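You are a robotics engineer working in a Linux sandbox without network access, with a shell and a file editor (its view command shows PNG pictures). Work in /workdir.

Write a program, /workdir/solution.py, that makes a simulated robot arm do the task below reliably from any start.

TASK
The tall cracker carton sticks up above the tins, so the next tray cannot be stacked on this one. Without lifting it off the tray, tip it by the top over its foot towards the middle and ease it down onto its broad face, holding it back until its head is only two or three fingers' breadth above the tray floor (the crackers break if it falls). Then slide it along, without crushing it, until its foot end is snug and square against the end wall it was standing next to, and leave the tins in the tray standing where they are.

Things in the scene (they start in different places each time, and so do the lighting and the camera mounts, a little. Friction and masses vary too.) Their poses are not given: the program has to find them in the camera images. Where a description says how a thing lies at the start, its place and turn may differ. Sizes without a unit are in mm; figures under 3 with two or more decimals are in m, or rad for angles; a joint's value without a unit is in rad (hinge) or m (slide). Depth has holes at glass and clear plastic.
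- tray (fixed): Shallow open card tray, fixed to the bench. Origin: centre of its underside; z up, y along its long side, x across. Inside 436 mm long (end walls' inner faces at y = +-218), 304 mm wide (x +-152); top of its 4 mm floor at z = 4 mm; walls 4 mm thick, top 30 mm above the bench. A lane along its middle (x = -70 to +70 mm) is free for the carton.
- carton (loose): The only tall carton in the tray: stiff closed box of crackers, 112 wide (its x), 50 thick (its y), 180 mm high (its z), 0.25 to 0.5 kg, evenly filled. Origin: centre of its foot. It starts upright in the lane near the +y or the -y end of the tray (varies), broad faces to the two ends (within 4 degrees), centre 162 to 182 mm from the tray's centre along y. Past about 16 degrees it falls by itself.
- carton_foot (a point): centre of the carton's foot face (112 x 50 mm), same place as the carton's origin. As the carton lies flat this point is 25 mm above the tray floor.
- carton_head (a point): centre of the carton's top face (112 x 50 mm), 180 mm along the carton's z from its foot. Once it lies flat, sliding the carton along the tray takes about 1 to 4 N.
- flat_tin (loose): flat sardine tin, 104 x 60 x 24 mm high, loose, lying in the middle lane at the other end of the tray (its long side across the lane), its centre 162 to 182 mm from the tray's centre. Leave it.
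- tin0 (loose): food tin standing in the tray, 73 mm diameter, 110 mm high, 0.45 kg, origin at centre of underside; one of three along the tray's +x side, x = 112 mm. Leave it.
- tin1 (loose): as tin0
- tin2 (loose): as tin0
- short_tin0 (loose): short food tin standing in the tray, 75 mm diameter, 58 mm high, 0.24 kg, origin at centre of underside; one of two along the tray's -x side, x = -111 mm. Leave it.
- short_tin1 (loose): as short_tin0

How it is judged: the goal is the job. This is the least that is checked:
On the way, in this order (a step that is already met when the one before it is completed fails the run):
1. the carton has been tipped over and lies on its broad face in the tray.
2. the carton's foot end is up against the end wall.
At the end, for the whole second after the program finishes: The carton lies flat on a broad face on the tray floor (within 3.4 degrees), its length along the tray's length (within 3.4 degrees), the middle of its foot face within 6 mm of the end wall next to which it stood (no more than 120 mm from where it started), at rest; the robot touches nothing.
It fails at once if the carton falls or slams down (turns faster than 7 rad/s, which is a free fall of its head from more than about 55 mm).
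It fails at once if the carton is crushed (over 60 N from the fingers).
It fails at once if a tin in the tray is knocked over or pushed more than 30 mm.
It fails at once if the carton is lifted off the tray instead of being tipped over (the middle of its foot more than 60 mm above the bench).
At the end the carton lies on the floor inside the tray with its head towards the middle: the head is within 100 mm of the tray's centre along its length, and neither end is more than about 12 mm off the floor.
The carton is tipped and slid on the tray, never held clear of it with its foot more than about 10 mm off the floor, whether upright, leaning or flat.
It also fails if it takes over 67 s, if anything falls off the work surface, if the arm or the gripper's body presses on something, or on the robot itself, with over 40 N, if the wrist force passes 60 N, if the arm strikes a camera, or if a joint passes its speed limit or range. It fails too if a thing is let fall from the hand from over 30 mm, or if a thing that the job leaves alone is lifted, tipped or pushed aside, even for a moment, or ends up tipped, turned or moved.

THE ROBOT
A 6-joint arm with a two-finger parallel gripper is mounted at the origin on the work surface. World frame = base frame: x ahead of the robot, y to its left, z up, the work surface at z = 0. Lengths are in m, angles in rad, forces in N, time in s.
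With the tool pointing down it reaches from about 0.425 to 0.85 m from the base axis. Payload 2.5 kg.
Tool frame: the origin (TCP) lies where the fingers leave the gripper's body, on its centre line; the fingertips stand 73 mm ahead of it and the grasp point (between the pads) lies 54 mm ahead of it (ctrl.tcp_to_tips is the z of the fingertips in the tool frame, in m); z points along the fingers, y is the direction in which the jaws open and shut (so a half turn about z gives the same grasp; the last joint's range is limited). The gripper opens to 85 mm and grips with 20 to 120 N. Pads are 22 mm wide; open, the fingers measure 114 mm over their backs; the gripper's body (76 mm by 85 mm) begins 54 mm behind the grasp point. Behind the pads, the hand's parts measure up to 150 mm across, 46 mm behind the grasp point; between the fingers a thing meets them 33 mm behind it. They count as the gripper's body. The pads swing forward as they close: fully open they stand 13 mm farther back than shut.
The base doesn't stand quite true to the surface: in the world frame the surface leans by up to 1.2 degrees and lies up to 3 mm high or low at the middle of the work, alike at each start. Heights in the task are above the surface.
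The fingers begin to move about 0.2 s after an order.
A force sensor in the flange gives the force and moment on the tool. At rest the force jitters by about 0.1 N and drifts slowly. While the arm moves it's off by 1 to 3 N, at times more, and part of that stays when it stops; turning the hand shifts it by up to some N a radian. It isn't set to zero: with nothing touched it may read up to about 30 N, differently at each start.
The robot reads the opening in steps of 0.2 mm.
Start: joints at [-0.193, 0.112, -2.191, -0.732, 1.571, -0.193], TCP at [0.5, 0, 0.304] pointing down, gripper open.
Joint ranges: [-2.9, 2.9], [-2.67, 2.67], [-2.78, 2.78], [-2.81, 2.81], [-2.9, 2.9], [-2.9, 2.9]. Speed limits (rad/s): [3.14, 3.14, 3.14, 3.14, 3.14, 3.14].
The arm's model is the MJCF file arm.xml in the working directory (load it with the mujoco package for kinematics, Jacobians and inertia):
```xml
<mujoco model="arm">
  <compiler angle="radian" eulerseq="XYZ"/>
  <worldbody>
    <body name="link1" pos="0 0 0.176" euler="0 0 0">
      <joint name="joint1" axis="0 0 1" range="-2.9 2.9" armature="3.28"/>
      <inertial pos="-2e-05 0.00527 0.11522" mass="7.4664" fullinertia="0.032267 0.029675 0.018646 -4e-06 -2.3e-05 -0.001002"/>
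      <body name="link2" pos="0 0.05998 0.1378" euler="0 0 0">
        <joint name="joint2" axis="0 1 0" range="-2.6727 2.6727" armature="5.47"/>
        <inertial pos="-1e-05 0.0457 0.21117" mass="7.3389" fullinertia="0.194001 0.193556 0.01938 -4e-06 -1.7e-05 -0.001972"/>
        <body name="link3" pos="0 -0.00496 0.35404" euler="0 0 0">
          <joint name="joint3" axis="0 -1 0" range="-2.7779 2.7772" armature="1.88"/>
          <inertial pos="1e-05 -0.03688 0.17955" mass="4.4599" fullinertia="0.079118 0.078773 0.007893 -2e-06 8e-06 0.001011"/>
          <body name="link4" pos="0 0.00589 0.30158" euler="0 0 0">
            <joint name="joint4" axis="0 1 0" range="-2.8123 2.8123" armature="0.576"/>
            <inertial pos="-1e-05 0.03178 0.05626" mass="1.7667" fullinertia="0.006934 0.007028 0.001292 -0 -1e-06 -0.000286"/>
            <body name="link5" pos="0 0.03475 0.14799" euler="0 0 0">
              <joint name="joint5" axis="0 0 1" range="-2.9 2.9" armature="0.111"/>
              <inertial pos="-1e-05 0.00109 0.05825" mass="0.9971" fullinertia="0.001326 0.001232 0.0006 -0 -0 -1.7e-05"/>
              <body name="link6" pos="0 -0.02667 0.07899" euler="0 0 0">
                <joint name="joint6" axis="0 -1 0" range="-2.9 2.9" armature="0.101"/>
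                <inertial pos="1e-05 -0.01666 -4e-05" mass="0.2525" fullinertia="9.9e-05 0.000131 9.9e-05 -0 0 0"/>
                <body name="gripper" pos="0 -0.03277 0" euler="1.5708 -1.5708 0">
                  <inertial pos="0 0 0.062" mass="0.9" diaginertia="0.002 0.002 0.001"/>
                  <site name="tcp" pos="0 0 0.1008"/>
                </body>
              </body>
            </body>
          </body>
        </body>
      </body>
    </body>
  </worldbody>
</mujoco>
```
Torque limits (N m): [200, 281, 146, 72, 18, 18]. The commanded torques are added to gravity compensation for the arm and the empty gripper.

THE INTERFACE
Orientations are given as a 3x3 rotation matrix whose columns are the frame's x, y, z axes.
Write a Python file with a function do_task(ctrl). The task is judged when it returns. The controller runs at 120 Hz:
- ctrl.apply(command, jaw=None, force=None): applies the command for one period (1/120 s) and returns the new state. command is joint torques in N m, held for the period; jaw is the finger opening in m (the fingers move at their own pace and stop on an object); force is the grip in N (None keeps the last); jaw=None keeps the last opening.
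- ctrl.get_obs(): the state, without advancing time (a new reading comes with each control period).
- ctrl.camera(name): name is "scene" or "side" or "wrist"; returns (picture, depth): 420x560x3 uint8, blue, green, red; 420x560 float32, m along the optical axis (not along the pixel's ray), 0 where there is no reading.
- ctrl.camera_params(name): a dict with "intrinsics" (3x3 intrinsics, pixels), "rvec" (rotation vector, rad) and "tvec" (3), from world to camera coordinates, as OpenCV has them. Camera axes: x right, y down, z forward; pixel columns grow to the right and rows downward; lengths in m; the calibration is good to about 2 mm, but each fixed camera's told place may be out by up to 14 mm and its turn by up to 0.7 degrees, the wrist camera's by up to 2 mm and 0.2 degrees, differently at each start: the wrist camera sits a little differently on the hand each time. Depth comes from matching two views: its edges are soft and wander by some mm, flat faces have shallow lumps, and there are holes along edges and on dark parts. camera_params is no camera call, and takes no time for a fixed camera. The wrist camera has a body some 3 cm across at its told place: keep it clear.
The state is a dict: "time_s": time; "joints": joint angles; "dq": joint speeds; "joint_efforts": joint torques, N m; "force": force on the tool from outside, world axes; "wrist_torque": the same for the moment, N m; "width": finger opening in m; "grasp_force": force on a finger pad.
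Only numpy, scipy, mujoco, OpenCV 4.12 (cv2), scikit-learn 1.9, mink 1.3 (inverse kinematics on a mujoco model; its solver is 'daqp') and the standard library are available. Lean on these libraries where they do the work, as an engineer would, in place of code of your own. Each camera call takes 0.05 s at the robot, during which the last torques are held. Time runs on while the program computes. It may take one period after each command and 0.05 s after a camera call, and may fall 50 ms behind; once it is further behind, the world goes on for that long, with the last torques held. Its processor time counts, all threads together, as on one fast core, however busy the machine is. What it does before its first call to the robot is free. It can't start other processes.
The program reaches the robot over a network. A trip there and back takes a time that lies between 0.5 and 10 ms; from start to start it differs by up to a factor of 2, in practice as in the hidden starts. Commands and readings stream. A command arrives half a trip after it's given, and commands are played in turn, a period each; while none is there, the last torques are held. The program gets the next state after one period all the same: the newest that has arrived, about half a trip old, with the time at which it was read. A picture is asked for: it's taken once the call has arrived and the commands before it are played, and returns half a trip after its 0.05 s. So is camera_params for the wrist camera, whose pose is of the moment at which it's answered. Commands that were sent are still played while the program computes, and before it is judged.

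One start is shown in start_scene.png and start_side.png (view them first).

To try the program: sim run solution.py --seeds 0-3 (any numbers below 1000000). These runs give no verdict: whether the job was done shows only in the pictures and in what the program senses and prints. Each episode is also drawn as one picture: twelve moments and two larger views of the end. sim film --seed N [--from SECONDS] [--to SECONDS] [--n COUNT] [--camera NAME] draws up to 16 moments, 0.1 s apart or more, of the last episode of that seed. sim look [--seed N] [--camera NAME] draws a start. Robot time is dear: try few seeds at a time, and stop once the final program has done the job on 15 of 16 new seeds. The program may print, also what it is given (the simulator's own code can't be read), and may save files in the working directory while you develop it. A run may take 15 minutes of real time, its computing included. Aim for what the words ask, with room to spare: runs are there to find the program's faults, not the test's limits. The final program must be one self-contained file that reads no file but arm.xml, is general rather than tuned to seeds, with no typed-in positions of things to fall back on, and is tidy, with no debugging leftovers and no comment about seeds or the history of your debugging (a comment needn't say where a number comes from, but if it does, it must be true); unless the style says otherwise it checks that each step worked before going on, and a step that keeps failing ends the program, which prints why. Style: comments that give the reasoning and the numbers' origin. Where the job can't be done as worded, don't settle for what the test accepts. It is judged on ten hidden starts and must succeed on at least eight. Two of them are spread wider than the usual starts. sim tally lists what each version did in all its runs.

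View /workdir/start_scene.png

View /workdir/start_side.png

```bash
cd /workdir; ls -la; cat arm.xml; sim --help; nproc; python -V
```

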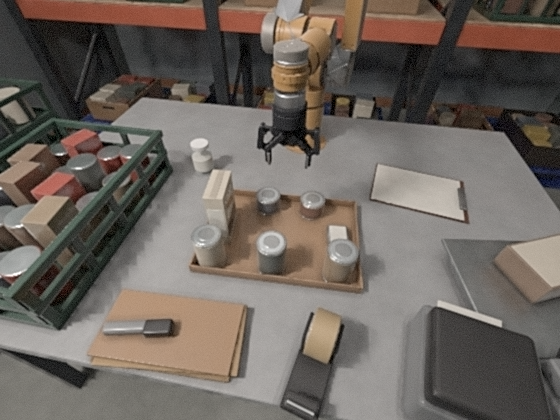

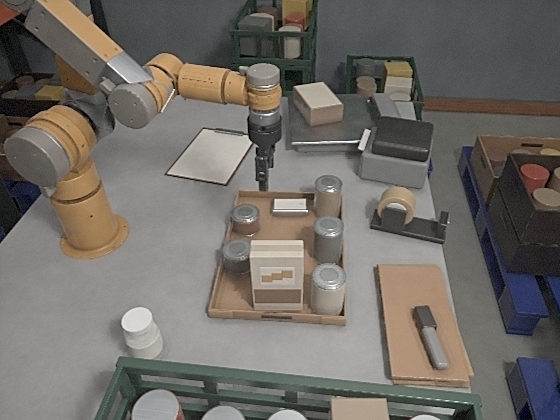

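```text
total 748
drwxr-xr-x  3 agent agent   4096 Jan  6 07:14 .
drwxr-xr-x 23 root  root    4096 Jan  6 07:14 ..
-rw-r--r--  1 agent agent   2103 Jan  1  1970 arm.xml
drwxr-xr-x  2 agent agent   4096 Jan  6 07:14 pics
-rw-r--r--  1 agent agent 385815 Jan  1  1970 start_scene.png
-rw-r--r--  1 agent agent 358970 Jan  1  1970 start_side.png
<mujoco model="arm">
  <compiler angle="radian" eulerseq="XYZ"/>
  <worldbody>
    <body name="link1" pos="0 0 0.176" euler="0 0 0">
      <joint name="joint1" axis="0 0 1" range="-2.9 2.9" armature="3.28"/>
      <inertial pos="-2e-05 0.00527 0.11522" mass="7.4664" fullinertia="0.032267 0.029675 0.018646 -4e-06 -2.3e-05 -0.001002"/>
      <body name="link2" pos="0 0.05998 0.1378" euler="0 0 0">
        <joint name="joint2" axis="0 1 0" range="-2.6727 2.6727" armature="5.47"/>
        <inertial pos="-1e-05 0.0457 0.21117" mass="7.3389" fullinertia="0.194001 0.193556 0.01938 -4e-06 -1.7e-05 -0.001972"/>
        <body name="link3" pos="0 -0.00496 0.35404" euler="0 0 0">
          <joint name="joint3" axis="0 -1 0" range="-2.7779 2.7772" armature="1.88"/>
          <inertial pos="1e-05 -0.03688 0.17955" mass="4.4599" fullinertia="0.079118 0.078773 0.007893 -2e-06 8e-06 0.001011"/>
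          <body name="link4" pos="0 0.00589 0.30158" euler="0 0 0">
            <joint name="joint4" axis="0 1 0" range="-2.8123 2.8123" armature="0.576"/>
            <inertial pos="-1e-05 0.03178 0.05626" mass="1.7667" fullinertia="0.006934 0.007028 0.001292 -0 -1e-06 -0.000286"/>
            <body name="link5" pos="0 0.03475 0.14799" euler="0 0 0">
              <joint name="joint5" axis="0 0 1" range="-2.9 2.9" armature="0.111"/>
              <inertial pos="-1e-05 0.00109 0.05825" mass="0.9971" fullinertia="0.001326 0.001232 0.0006 -0 -0 -1.7e-05"/>
              <body name="link6" pos="0 -0.02667 0.07899" euler="0 0 0">
                <joint name="joint6" axis="0 -1 0" range="-2.9 2.9" armature="0.101"/>
                <inertial pos="1e-05 -0.01666 -4e-05" mass="0.2525" fullinertia="9.9e-05 0.000131 9.9e-05 -0 0 0"/>
                <body name="gripper" pos="0 -0.03277 0" euler="1.5708 -1.5708 0">
                  <inertial pos="0 0 0.062" mass="0.9" diaginertia="0.002 0.002 0.001"/>
                  <site name="tcp" pos="0 0 0.1008"/>
                </body>
              </body>
            </body>
          </body>
        </body>
      </body>
    </body>
  </worldbody>
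</mujoco>usage: sim [-h] {run,look,film,tally} ...

positional arguments:
  {run,look,film,tally}

options:
  -h, --help            show this help message and exit
4
Python 3.13.15
```

```bash
cd /workdir; sim run --help; sim look --help; sim film --help; for s in 1 2 3; do sim look --seed $s; done; sim look --seed 1 --camera wrist; ls pics
```

```text
usage: sim run [-h] [--seeds SEEDS] [--film] program

positional arguments:
  program

options:
  -h, --help     show this help message and exit
  --seeds SEEDS
  --film
usage: sim look [-h] [--seed SEED] [--camera CAMERA]

options:
  -h, --help       show this help message and exit
  --seed SEED
  --camera CAMERA
usage: sim film [-h] [--seed SEED] [--from START] [--to STOP] [--n N]
                [--camera CAMERA]

options:
  -h, --help       show this help message and exit
  --seed SEED
  --from START
  --to STOP
  --n N
  --camera CAMERA
picture: /workdir/pics/look_1.png
picture: /workdir/pics/look_2.png
picture: /workdir/pics/look_3.png
picture: /workdir/pics/look_4.png
look_1.png
look_2.png
look_3.png
look_4.png
```

```bash
cd /workdir; python -c "
import cv2,numpy as np
I=[cv2.imread(f'pics/look_{i}.png') for i in (1,2,3,4)]
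print([i.shape for i in I])
I=[cv2.resize(i,(I[0].shape[1],I[0].shape[0])) for i in I]
cv2.imwrite('m.png',np.vstack([np.hstack(I[:2]),np.hstack(I[2:])]))"
```

View /workdir/m.png

```text
[(420, 560, 3), (420, 560, 3), (420, 560, 3), (420, 560, 3)]
```

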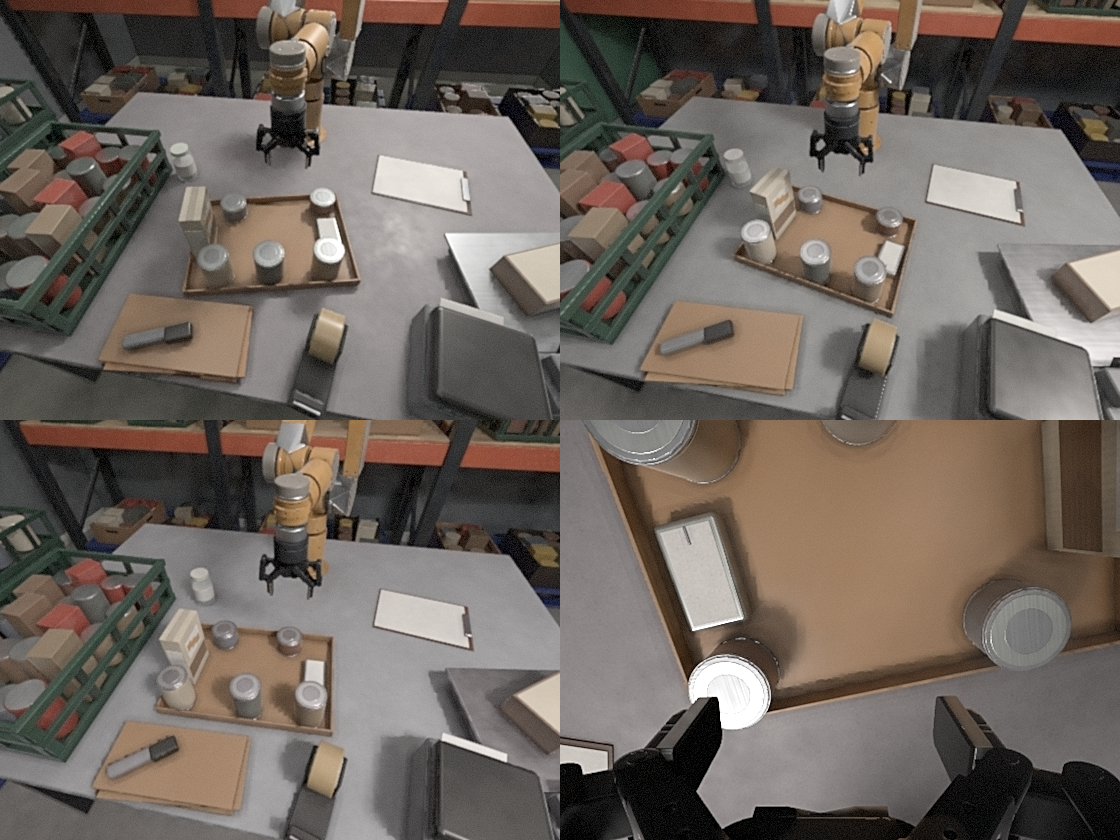

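```bash
cd /workdir; mkdir -p dev; cat > dev/probe.py <<'E'
import numpy as np, mujoco, pickle, time, cv2
from scipy.spatial.transform import Rotation as Rot
m=mujoco.MjModel.from_xml_path('arm.xml'); d=mujoco.MjData(m)
def fk(q):
    d.qpos[:]=q; mujoco.mj_forward(m,d)
    J=np.zeros((6,6)); mujoco.mj_jacSite(m,d,J[:3],J[3:],0)
    M=np.zeros((6,6))
    for i in range(6): mujoco.mj_mulM(m,d,M[i],np.eye(6)[i])
    return d.site_xpos[0].copy(), d.site_xmat[0].reshape(3,3).copy(),J,M
def ik(p,R,q):
    q=q.copy()
    for i in range(30):
        a,B,J,_=fk(q); q+=np.linalg.solve(J,np.r_[p-a,Rot.from_matrix(R@B.T).as_rotvec()])*.6
    return q
def do_task(ctrl):
    o=ctrl.get_obs(); print(o, ctrl.tcp_to_tips)
    out={'shots':[], 'log':[]}
    q0=np.array(o['joints']); p0,R0,_,_=fk(q0); print(p0,R0)
    def shot(n):
        im,dp=ctrl.camera(n); cp=ctrl.camera_params(n); o=ctrl.get_obs()
        out['shots'].append((n,im,dp,cp,np.array(o['joints'])))
    for n in ('scene','side','wrist'): shot(n)
    I=np.zeros(6)
    def mv(qa,qb,T,hold=.6,jaw=None):
        nonlocal o,I
        for k in range(int((T+hold)*120)):
            s=min(1,k/120/T); a=10*s**3-15*s**4+6*s**5; v=(30*s**2-60*s**3+30*s**4)/T; ac=(60*s-180*s*s+120*s**3)/T/T
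            q=np.array(o['joints']); dq=np.array(o['dq']); M=fk(q)[3]
            qd=qa+(qb-qa)*a
            tau=M@((qb-qa)*ac+400*(qd-q)+32*((qb-qa)*v-dq))
            o=ctrl.apply(tau,jaw=jaw)
            out['log'].append(np.r_[o['time_s'],qd,o['joints'],o['dq'],tau,o['force'],o['wrist_torque'],o['width']])
    qa=q0
    for p,j in (([.56,0,.42],.05),([.58,-.12,.36],0.0),([.58,.12,.36],.085)):
        qb=ik(np.array(p),R0,qa); mv(qa,qb,1.5,jaw=j); qa=qb; shot('wrist'); shot('side'); shot('scene'); o=ctrl.get_obs()
    for k in range(120):
        o=ctrl.apply(np.zeros(6))
    print('drift',np.array(o['joints'])-out['shots'][-1][4])
    pickle.dump(out,open('dev/probe_%d.pkl'%(time.time()*1000%1e8),'wb'))
E
sim run dev/probe.py --seeds 1-2; ls dev
```

```text
seed 1: ran (9.22 s)
  peaks (forces smoothed over 0.04 s; joint_speed as a share of its limit): {'wrist_N': 1.55, 'joint_speed': 0.19}
  printed:
    {'time_s': 0.0, 'joints': array([-0.19253843,  0.11628528, -2.19839025, -0.72691033,  1.57077488,
           -0.19249585]), 'dq': array([-1.81043072e-04,  1.88685025e-04, -8.32362232e-04, -4.41723388e-05,
            1.04207058e-03,  8.04865255e-04]), 'joint_efforts': array([ 1.66971043e-01, -2.51021733e+01,  2.03560124e+01, -6.10970401e+00,
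            1.82972157e-02,  7.99816075e-03]), 'force': array([ 0.63812156, -4.65804213, -2.03646769]), 'wrist_torque': array([-0.00673414,  0.03471777, -0.06769078]), 'grasp_force': 0.0, 'width': 0.085352} 0.0726
    [0.49652304 0.0006589  0.2971665 ] [[ 9.99861233e-01 -7.29966942e-05 -1.66586222e-02]
     [-1.92003661e-05 -9.99994785e-01  3.22947546e-03]
     [-1.66587711e-02 -3.22870747e-03 -9.99856020e-01]]
    drift [-3.80567045e-06 -5.49864662e-06  9.46524717e-07  1.16263843e-05
      6.63116495e-07 -1.92445624e-05]
seed 2: ran (9.22 s)
  peaks (forces smoothed over 0.04 s; joint_speed as a share of its limit): {'wrist_N': 1.54, 'joint_speed': 0.19}
  printed:
    {'time_s': 0.0, 'joints': array([-0.19252754,  0.11628556, -2.19838504, -0.72690303,  1.57076608,
           -0.19248936]), 'dq': array([-0.00030065, -0.00041013,  0.00059656,  0.00034179,  0.00057734,
           -0.00073723]), 'joint_efforts': array([ 1.65134794e-01, -2.51097631e+01,  2.03514144e+01, -6.11115436e+00,
            9.56376912e-03, -6.22236442e-03]), 'force': array([-0.19440087, -1.63966731, -6.80641534]), 'wrist_torque': array([ 0.11702916, -0.00980552,  0.0002745 ]), 'grasp_force': 0.0, 'width': 0.085352} 0.0726
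    [0.49652346 0.00066279 0.29716705] [[ 9.99861166e-01 -6.84606442e-05 -1.66626694e-02]
     [-1.47900723e-05 -9.99994812e-01  3.22110874e-03]
     [-1.66628035e-02 -3.22041510e-03 -9.99855980e-01]]
    drift [-2.63576079e-05 -1.44148968e-05  2.91300328e-06  8.47091591e-06
     -1.15920032e-05  5.44764246e-06]
seed 1 drawn, picture: /workdir/pics/film_2_1.png
seed 2 drawn, picture: /workdir/pics/film_2_2.png
2 run
probe.py
probe_19865441.pkl
probe_19865728.pkl
```

```bash
cd /workdir; cat > dev/an.py <<'E'
import sys,glob; sys.path.insert(0,'dev')
from probe import *
import matplotlib
E
python dev/an.py; cat > dev/an.py <<'E'
import sys,glob; sys.path.insert(0,'dev')
from probe import *
np.set_printoptions(precision=4,suppress=True,linewidth=170)
for f in sorted(glob.glob('dev/probe_*.pkl')):
    o=pickle.load(open(f,'rb')); ims=[]
    for n,im,dp,cp,q in o['shots']:
        R=cv2.Rodrigues(np.array(cp['rvec']))[0]; c=-R.T@np.array(cp['tvec'])
        K=np.array(cp['intrinsics'])
        v,u=np.mgrid[:420,:560]; P=np.stack([(u-K[0,2])/K[0,0]*dp,(v-K[1,2])/K[1,1]*dp,dp],-1)@R+c
        if n=='wrist':
            p,B,_,_=fk(q); print(n,K.ravel()[[0,2,5]],'p',p,'cam in tool',B.T@(c-p),Rot.from_matrix(B.T@R.T).as_euler('xyz',degrees=True))
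            z=cv2.applyColorMap(np.clip((P[...,2]+.02)/.22*255,0,255).astype('u1'),cv2.COLORMAP_TURBO); z[dp==0]=0
            ims.append(np.vstack([im,z]))
        else: print(n,c,K.ravel()[[0,2,5]])
    cv2.imwrite(f[:-4]+'.png',np.hstack(ims))
    L=np.array(o['log'])
    for r in L[::20][:26]: print('%.2f'%r[0],(r[1:7]-r[7:13])*1000,r[19:25],r[25:28],r[31])
E
python dev/an.py
```

```text
scene [1.025  0.0815 0.6745] [284.0707 278.2822 210.2891]
side [ 0.66   -0.8571  0.8968] [459.495  278.0842 208.7423]
wrist [359.6682 276.0779 213.858 ] p [0.4965 0.0007 0.2972] cam in tool [ 0.0707  0.003  -0.07  ] [-16.4049   0.0229  90.0127]
wrist [359.6682 276.0779 213.858 ] p [ 0.5608 -0.001   0.4195] cam in tool [ 0.0707  0.003  -0.0699] [-16.4054   0.0224  90.0116]
side [ 0.66   -0.8571  0.8968] [459.495  278.0842 208.7423]
scene [1.025  0.0815 0.6745] [284.0707 278.2822 210.2891]
wrist [359.6682 276.0779 213.858 ] p [ 0.5798 -0.1186  0.3605] cam in tool [ 0.0707  0.003  -0.0699] [-16.4063   0.0217  90.0123]
side [ 0.66   -0.8571  0.8968] [459.495  278.0842 208.7423]
scene [1.025  0.0815 0.6745] [284.0707 278.2822 210.2891]
wrist [359.6682 276.0779 213.858 ] p [0.5796 0.1185 0.3602] cam in tool [ 0.0707  0.003  -0.0699] [-16.4057   0.0224  90.0117]
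side [ 0.66   -0.8571  0.8968] [459.495  278.0842 208.7423]
scene [1.025  0.0815 0.6745] [284.0707 278.2822 210.2891]
0.17 [ 0.0219 -0.0188  0.0258 -0.0146  0.0039  0.0088] [ 0.0391  0.1003 -0.0607  0.0012 -0.0018  0.0024] [-0.3481 -1.5993 -6.884 ] 0.085352
0.33 [ 0.2529 -0.2345  1.7007  3.9401  0.0074  0.2441] [ 1.0719 -1.6524  5.5852  2.2481  0.015   0.0261] [-0.4801 -1.8331 -7.6085] 0.085352
0.50 [ 1.3963 -1.0132  0.6632  5.3545  0.0575  1.6044] [ 3.3906 -5.0275  5.8804  2.3549  0.0483  0.1117] [-0.8147 -2.0805 -7.5262] 0.067492
0.67 [ 1.3716 -1.9886 -0.699   4.888   0.0754  4.3706] [ 2.8194 -6.5777  5.5236  2.3986  0.0435  0.2511] [-0.2351 -0.7701 -7.6714] 0.050008
0.83 [ 1.3438 -1.9052 -1.386   4.6737  0.1451  8.2477] [ 2.8772 -6.0343  4.0737  2.2994  0.0466  0.421 ] [-0.3812 -2.5207 -6.8421] 0.050008
1.00 [ 1.2988 -1.8682 -1.3085  4.9325  0.2088  8.698 ] [ 2.7806 -5.5235  2.2174  2.0411  0.05    0.3481] [-0.3311 -1.1639 -6.167 ] 0.050008
1.17 [ 1.2933 -1.784  -0.5601  5.6342  0.2669  8.5471] [ 2.6243 -4.6773  0.7457  1.71    0.0513  0.3495] [-0.4906 -2.2677 -6.4274] 0.050008
1.33 [ 1.3192 -1.7443  0.6894  6.5091  0.3018  8.592 ] [ 2.5654 -4.6977 -0.2686  1.3871  0.0526  0.3501] [-0.0019 -2.4815 -7.6759] 0.050008
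1.50 [ 1.3591 -1.7491  1.9563  7.2597  0.3415  8.6462] [ 2.5776 -5.0036  0.1896  1.3015  0.0499  0.3518] [ 0.2745 -2.3203 -7.4083] 0.050008
1.67 [ 1.3809 -1.7966  2.5626  7.3645  0.3457  8.6353] [ 2.8524 -5.7796  2.535   1.5659  0.0533  0.3513] [-0.4686 -2.05   -7.1936] 0.050008
1.83 [ 1.3806 -1.746   2.3134  7.27    0.3502  8.6372] [ 2.7802 -5.4089  2.4681  1.5843  0.0559  0.3535] [-0.0444 -2.1686 -7.2121] 0.050008
2.00 [ 1.3882 -1.7252  2.3152  7.2667  0.3419  8.6449] [ 2.7672 -5.595   2.4234  1.5952  0.0526  0.3536] [-0.2904 -1.8474 -7.6088] 0.050008
2.17 [ 1.3818 -1.7296  2.3175  7.2689  0.3465  8.6569] [ 2.7229 -5.4837  2.4117  1.5969  0.052   0.3501] [-0.333  -2.1228 -6.9889] 0.050008
2.48 [ 1.2331 -1.6007  2.2978  7.1167  0.3435  8.4943] [ 0.5068 -2.5937  2.0735  1.3732  0.0248  0.3016] [-0.4221 -1.7791 -7.213 ] 0.050008
2.65 [-0.8048  1.2672  1.0714  2.1985  0.1502  2.9531] [-5.7987 10.8884 -0.6285 -0.7067 -0.0735 -0.1422] [-0.085  -1.0922 -6.6225] 0.045307999999999994
2.82 [-0.2239  0.8689 -1.4037 -5.9477 -0.1339 -7.279 ] [-5.5259  9.1075 -3.4469 -2.0252 -0.0921 -0.4676] [-1.1607 -1.8145 -7.2671] 0.020492
2.98 [ 0.2622  0.3226 -2.081  -6.3175 -0.6171 -7.5753] [-4.6622  7.6024 -2.7525 -1.9258 -0.1116 -0.419 ] [-0.3318 -1.5572 -6.516 ] 0.0
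3.15 [ 0.4722  0.1938 -2.122  -6.253  -1.2306 -7.4963] [-3.5888  6.1053 -2.4664 -1.8477 -0.1262 -0.395 ] [ 0.7567 -1.7834 -5.9458] 0.0
3.32 [ 0.3009  0.3632 -2.1559 -6.4398 -1.8503 -7.662 ] [-1.9351  4.5822 -2.2782 -1.7199 -0.1314 -0.3685] [ 0.2501 -2.4259 -6.462 ] 0.0
3.48 [-0.1471  0.8002 -2.1718 -6.7854 -2.3417 -8.0235] [-0.9452  3.6125 -2.158  -1.5761 -0.146  -0.3418] [-0.4073 -1.4955 -6.6603] 0.0
3.65 [-0.7994  1.3132 -2.2626 -7.137  -2.6961 -8.4172] [-0.671   3.1209 -2.0123 -1.4889 -0.1491 -0.3207] [-0.2329 -2.4227 -7.0493] 0.0
3.82 [-1.2992  1.7996 -2.3165 -7.3871 -2.8604 -8.6952] [-1.4701  4.1775 -2.1555 -1.4977 -0.1659 -0.3295] [-0.5161 -1.5868 -6.2782] 0.0
3.98 [-1.3575  1.8489 -2.3299 -7.3285 -2.9192 -8.6584] [-2.6601  5.785  -2.4682 -1.5622 -0.1842 -0.3527] [-0.3253 -1.3443 -6.193 ] 0.0
4.15 [-1.298   1.7877 -2.2796 -7.3175 -2.92   -8.6608] [-2.7446  5.9829 -2.4915 -1.5407 -0.1882 -0.3549] [-0.2559 -1.3141 -6.3286] 0.0
4.32 [-1.2891  1.7829 -2.2835 -7.3184 -2.9228 -8.6496] [-2.7817  5.8467 -2.4481 -1.556  -0.1819 -0.354 ] [-0.4138 -1.19   -6.1874] 0.0
4.48 [-1.2956  1.7811 -2.2824 -7.3001 -2.9229 -8.6548] [-2.8078  5.6067 -2.3731 -1.585  -0.1862 -0.3528] [-0.3279 -1.5684 -6.225 ] 0.0
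scene [1.0427 0.0719 0.6806] [284.0707 278.2822 210.2891]
side [ 0.6727 -0.873   0.8873] [459.495  278.0842 208.7423]
wrist [359.6682 276.0779 213.858 ] p [0.4965 0.0007 0.2972] cam in tool [ 0.0707  0.003  -0.07  ] [-16.4055   0.0226  90.0114]
wrist [359.6682 276.0779 213.858 ] p [ 0.5608 -0.001   0.4195] cam in tool [ 0.0707  0.003  -0.07  ] [-16.4054   0.0221  90.0125]
side [ 0.6727 -0.873   0.8873] [459.495  278.0842 208.7423]
scene [1.0427 0.0719 0.6806] [284.0707 278.2822 210.2891]
wrist [359.6682 276.0779 213.858 ] p [ 0.5798 -0.1186  0.3606] cam in tool [ 0.0707  0.003  -0.0699] [-16.4066   0.0221  90.0128]
side [ 0.6727 -0.873   0.8873] [459.495  278.0842 208.7423]
scene [1.0427 0.0719 0.6806] [284.0707 278.2822 210.2891]
wrist [359.6682 276.0779 213.858 ] p [0.5796 0.1185 0.3602] cam in tool [ 0.0707  0.003  -0.07  ] [-16.4054   0.022   90.013 ]
side [ 0.6727 -0.873   0.8873] [459.495  278.0842 208.7423]
scene [1.0427 0.0719 0.6806] [284.0707 278.2822 210.2891]
0.16 [ 0.0049 -0.0064  0.0087 -0.0114  0.0091  0.0152] [ 0.0218 -0.0598  0.0796 -0.008  -0.0039 -0.0026] [ 0.6127 -4.3388 -1.9851] 0.085352
0.33 [ 0.2237 -0.225   1.6895  3.9156 -0.0016  0.2433] [ 0.9638 -1.6229  5.478   2.2369  0.0127  0.0274] [ 0.4066 -4.2531 -2.0366] 0.085352
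0.49 [ 1.4379 -1.0283  0.6579  5.3697  0.0749  1.5867] [ 3.4417 -5.0638  5.9238  2.3643  0.0499  0.1132] [ 0.1003 -4.5717 -2.2717] 0.067492
0.66 [ 1.3673 -1.9816 -0.6866  4.8949  0.0852  4.3619] [ 2.991  -6.3202  5.4929  2.4251  0.0507  0.2488] [ 0.7993 -4.3598 -3.2837] 0.050008
0.82 [ 1.3217 -1.9343 -1.382   4.6619  0.1456  8.2553] [ 2.9775 -6.2104  4.2477  2.2878  0.0486  0.4196] [ 0.3283 -4.5597 -2.7781] 0.050008
0.99 [ 1.3153 -1.8659 -1.3309  4.9238  0.2197  8.6888] [ 2.7096 -5.5766  2.3768  2.0047  0.0447  0.3488] [ 0.8723 -4.7822 -2.3606] 0.050008
1.16 [ 1.2754 -1.778  -0.5677  5.6478  0.2875  8.5699] [ 2.6172 -4.8343  0.6546  1.7075  0.0517  0.3546] [-0.211  -5.0384 -2.9505] 0.050008
1.32 [ 1.3074 -1.7284  0.701   6.5227  0.3183  8.6256] [ 2.5572 -4.6549 -0.2465  1.3823  0.0526  0.3473] [ 0.8177 -4.0185 -1.4685] 0.050008
1.49 [ 1.3989 -1.7508  1.9431  7.2692  0.3378  8.653 ] [ 2.7598 -4.6328  0.0898  1.3228  0.0557  0.3505] [ 0.6951 -4.1862 -1.7317] 0.050008
1.66 [ 1.3731 -1.8021  2.5418  7.371   0.3574  8.6709] [ 2.652  -5.7516  2.5244  1.5816  0.052   0.3533] [ 1.1107 -4.4796 -2.7519] 0.050008
1.82 [ 1.3639 -1.708   2.2716  7.2652  0.3534  8.6271] [ 2.7517 -5.5825  2.3604  1.586   0.0553  0.3526] [ 0.5391 -4.3386 -2.5023] 0.050008
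1.99 [ 1.3772 -1.7143  2.2859  7.2524  0.364   8.6286] [ 2.657  -5.6238  2.5049  1.5748  0.0541  0.3513] [ 0.6996 -4.2507 -2.408 ] 0.050008
2.16 [ 1.3699 -1.7127  2.2857  7.2533  0.3509  8.6278] [ 2.7249 -5.4154  2.4011  1.5803  0.0522  0.3527] [ 0.6471 -4.7413 -2.4009] 0.050008
2.48 [ 1.2159 -1.5958  2.2683  7.0975  0.3616  8.4653] [ 0.3402 -2.6066  2.0001  1.3925  0.0264  0.3012] [ 0.5509 -4.0916 -2.6019] 0.050008
2.65 [-0.8143  1.2861  1.0348  2.1915  0.1509  2.9307] [-5.8137 10.6753 -0.588  -0.7523 -0.0753 -0.1452] [ 0.7287 -3.5947 -0.9407] 0.045307999999999994
2.82 [-0.2135  0.8613 -1.4259 -5.9757 -0.1314 -7.2778] [-5.4283  8.8075 -3.2897 -2.0697 -0.0925 -0.4632] [ 0.0368 -4.3212 -0.8564] 0.020492
2.98 [ 0.2514  0.3069 -2.0822 -6.3341 -0.6214 -7.5703] [-4.7875  8.0863 -2.7205 -1.9109 -0.1082 -0.4221] [-0.1052 -3.9633 -2.1241] 0.0
3.15 [ 0.4298  0.2085 -2.0997 -6.2422 -1.2257 -7.4881] [-3.5179  6.3445 -2.4696 -1.8257 -0.1225 -0.3965] [ 1.0866 -4.0709 -1.3297] 0.0
3.32 [ 0.3273  0.3493 -2.1279 -6.4497 -1.8261 -7.6527] [-2.0863  4.6324 -2.2623 -1.7024 -0.1344 -0.3657] [ 0.3402 -4.215  -2.4448] 0.0
3.48 [-0.1549  0.8002 -2.214  -6.7895 -2.3436 -8.0226] [-1.0846  3.4999 -2.1421 -1.5657 -0.1438 -0.338 ] [ 1.3108 -4.3167 -2.4477] 0.0
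3.65 [-0.7727  1.3241 -2.2404 -7.1483 -2.6847 -8.4121] [-0.5469  3.1015 -2.0547 -1.4611 -0.1456 -0.3185] [ 0.5429 -4.5979 -2.9021] 0.0
3.82 [-1.3157  1.8007 -2.2964 -7.3807 -2.8585 -8.7025] [-1.3805  4.1236 -2.172  -1.4928 -0.1638 -0.327 ] [ 1.2035 -4.2301 -2.5582] 0.0
3.98 [-1.3441  1.8519 -2.3125 -7.2967 -2.906  -8.6772] [-2.6172  5.5801 -2.4513 -1.5504 -0.1843 -0.3531] [ 0.5739 -3.6503 -2.0207] 0.0
4.15 [-1.2824  1.7997 -2.3067 -7.316  -2.912  -8.652 ] [-2.6593  5.8885 -2.529  -1.5677 -0.1817 -0.3555] [ 0.6673 -4.0053 -2.1904] 0.0
4.32 [-1.2805  1.8031 -2.3102 -7.3023 -2.9134 -8.6491] [-2.5643  5.8944 -2.4459 -1.5652 -0.18   -0.3517] [ 0.523  -4.0156 -1.991 ] 0.0
4.48 [-1.2783  1.7995 -2.3118 -7.3172 -2.9146 -8.6482] [-2.6751  5.83   -2.406  -1.5949 -0.1833 -0.3532] [ 0.4033 -3.885  -2.0452] 0.0
Traceback (most recent call last):
  File "/workdir/dev/an.py", line 3, in <module>
    import matplotlib
ModuleNotFoundError: No module named 'matplotlib'
```

View /workdir/dev/probe_19865441.png

View /workdir/dev/probe_19865728.png

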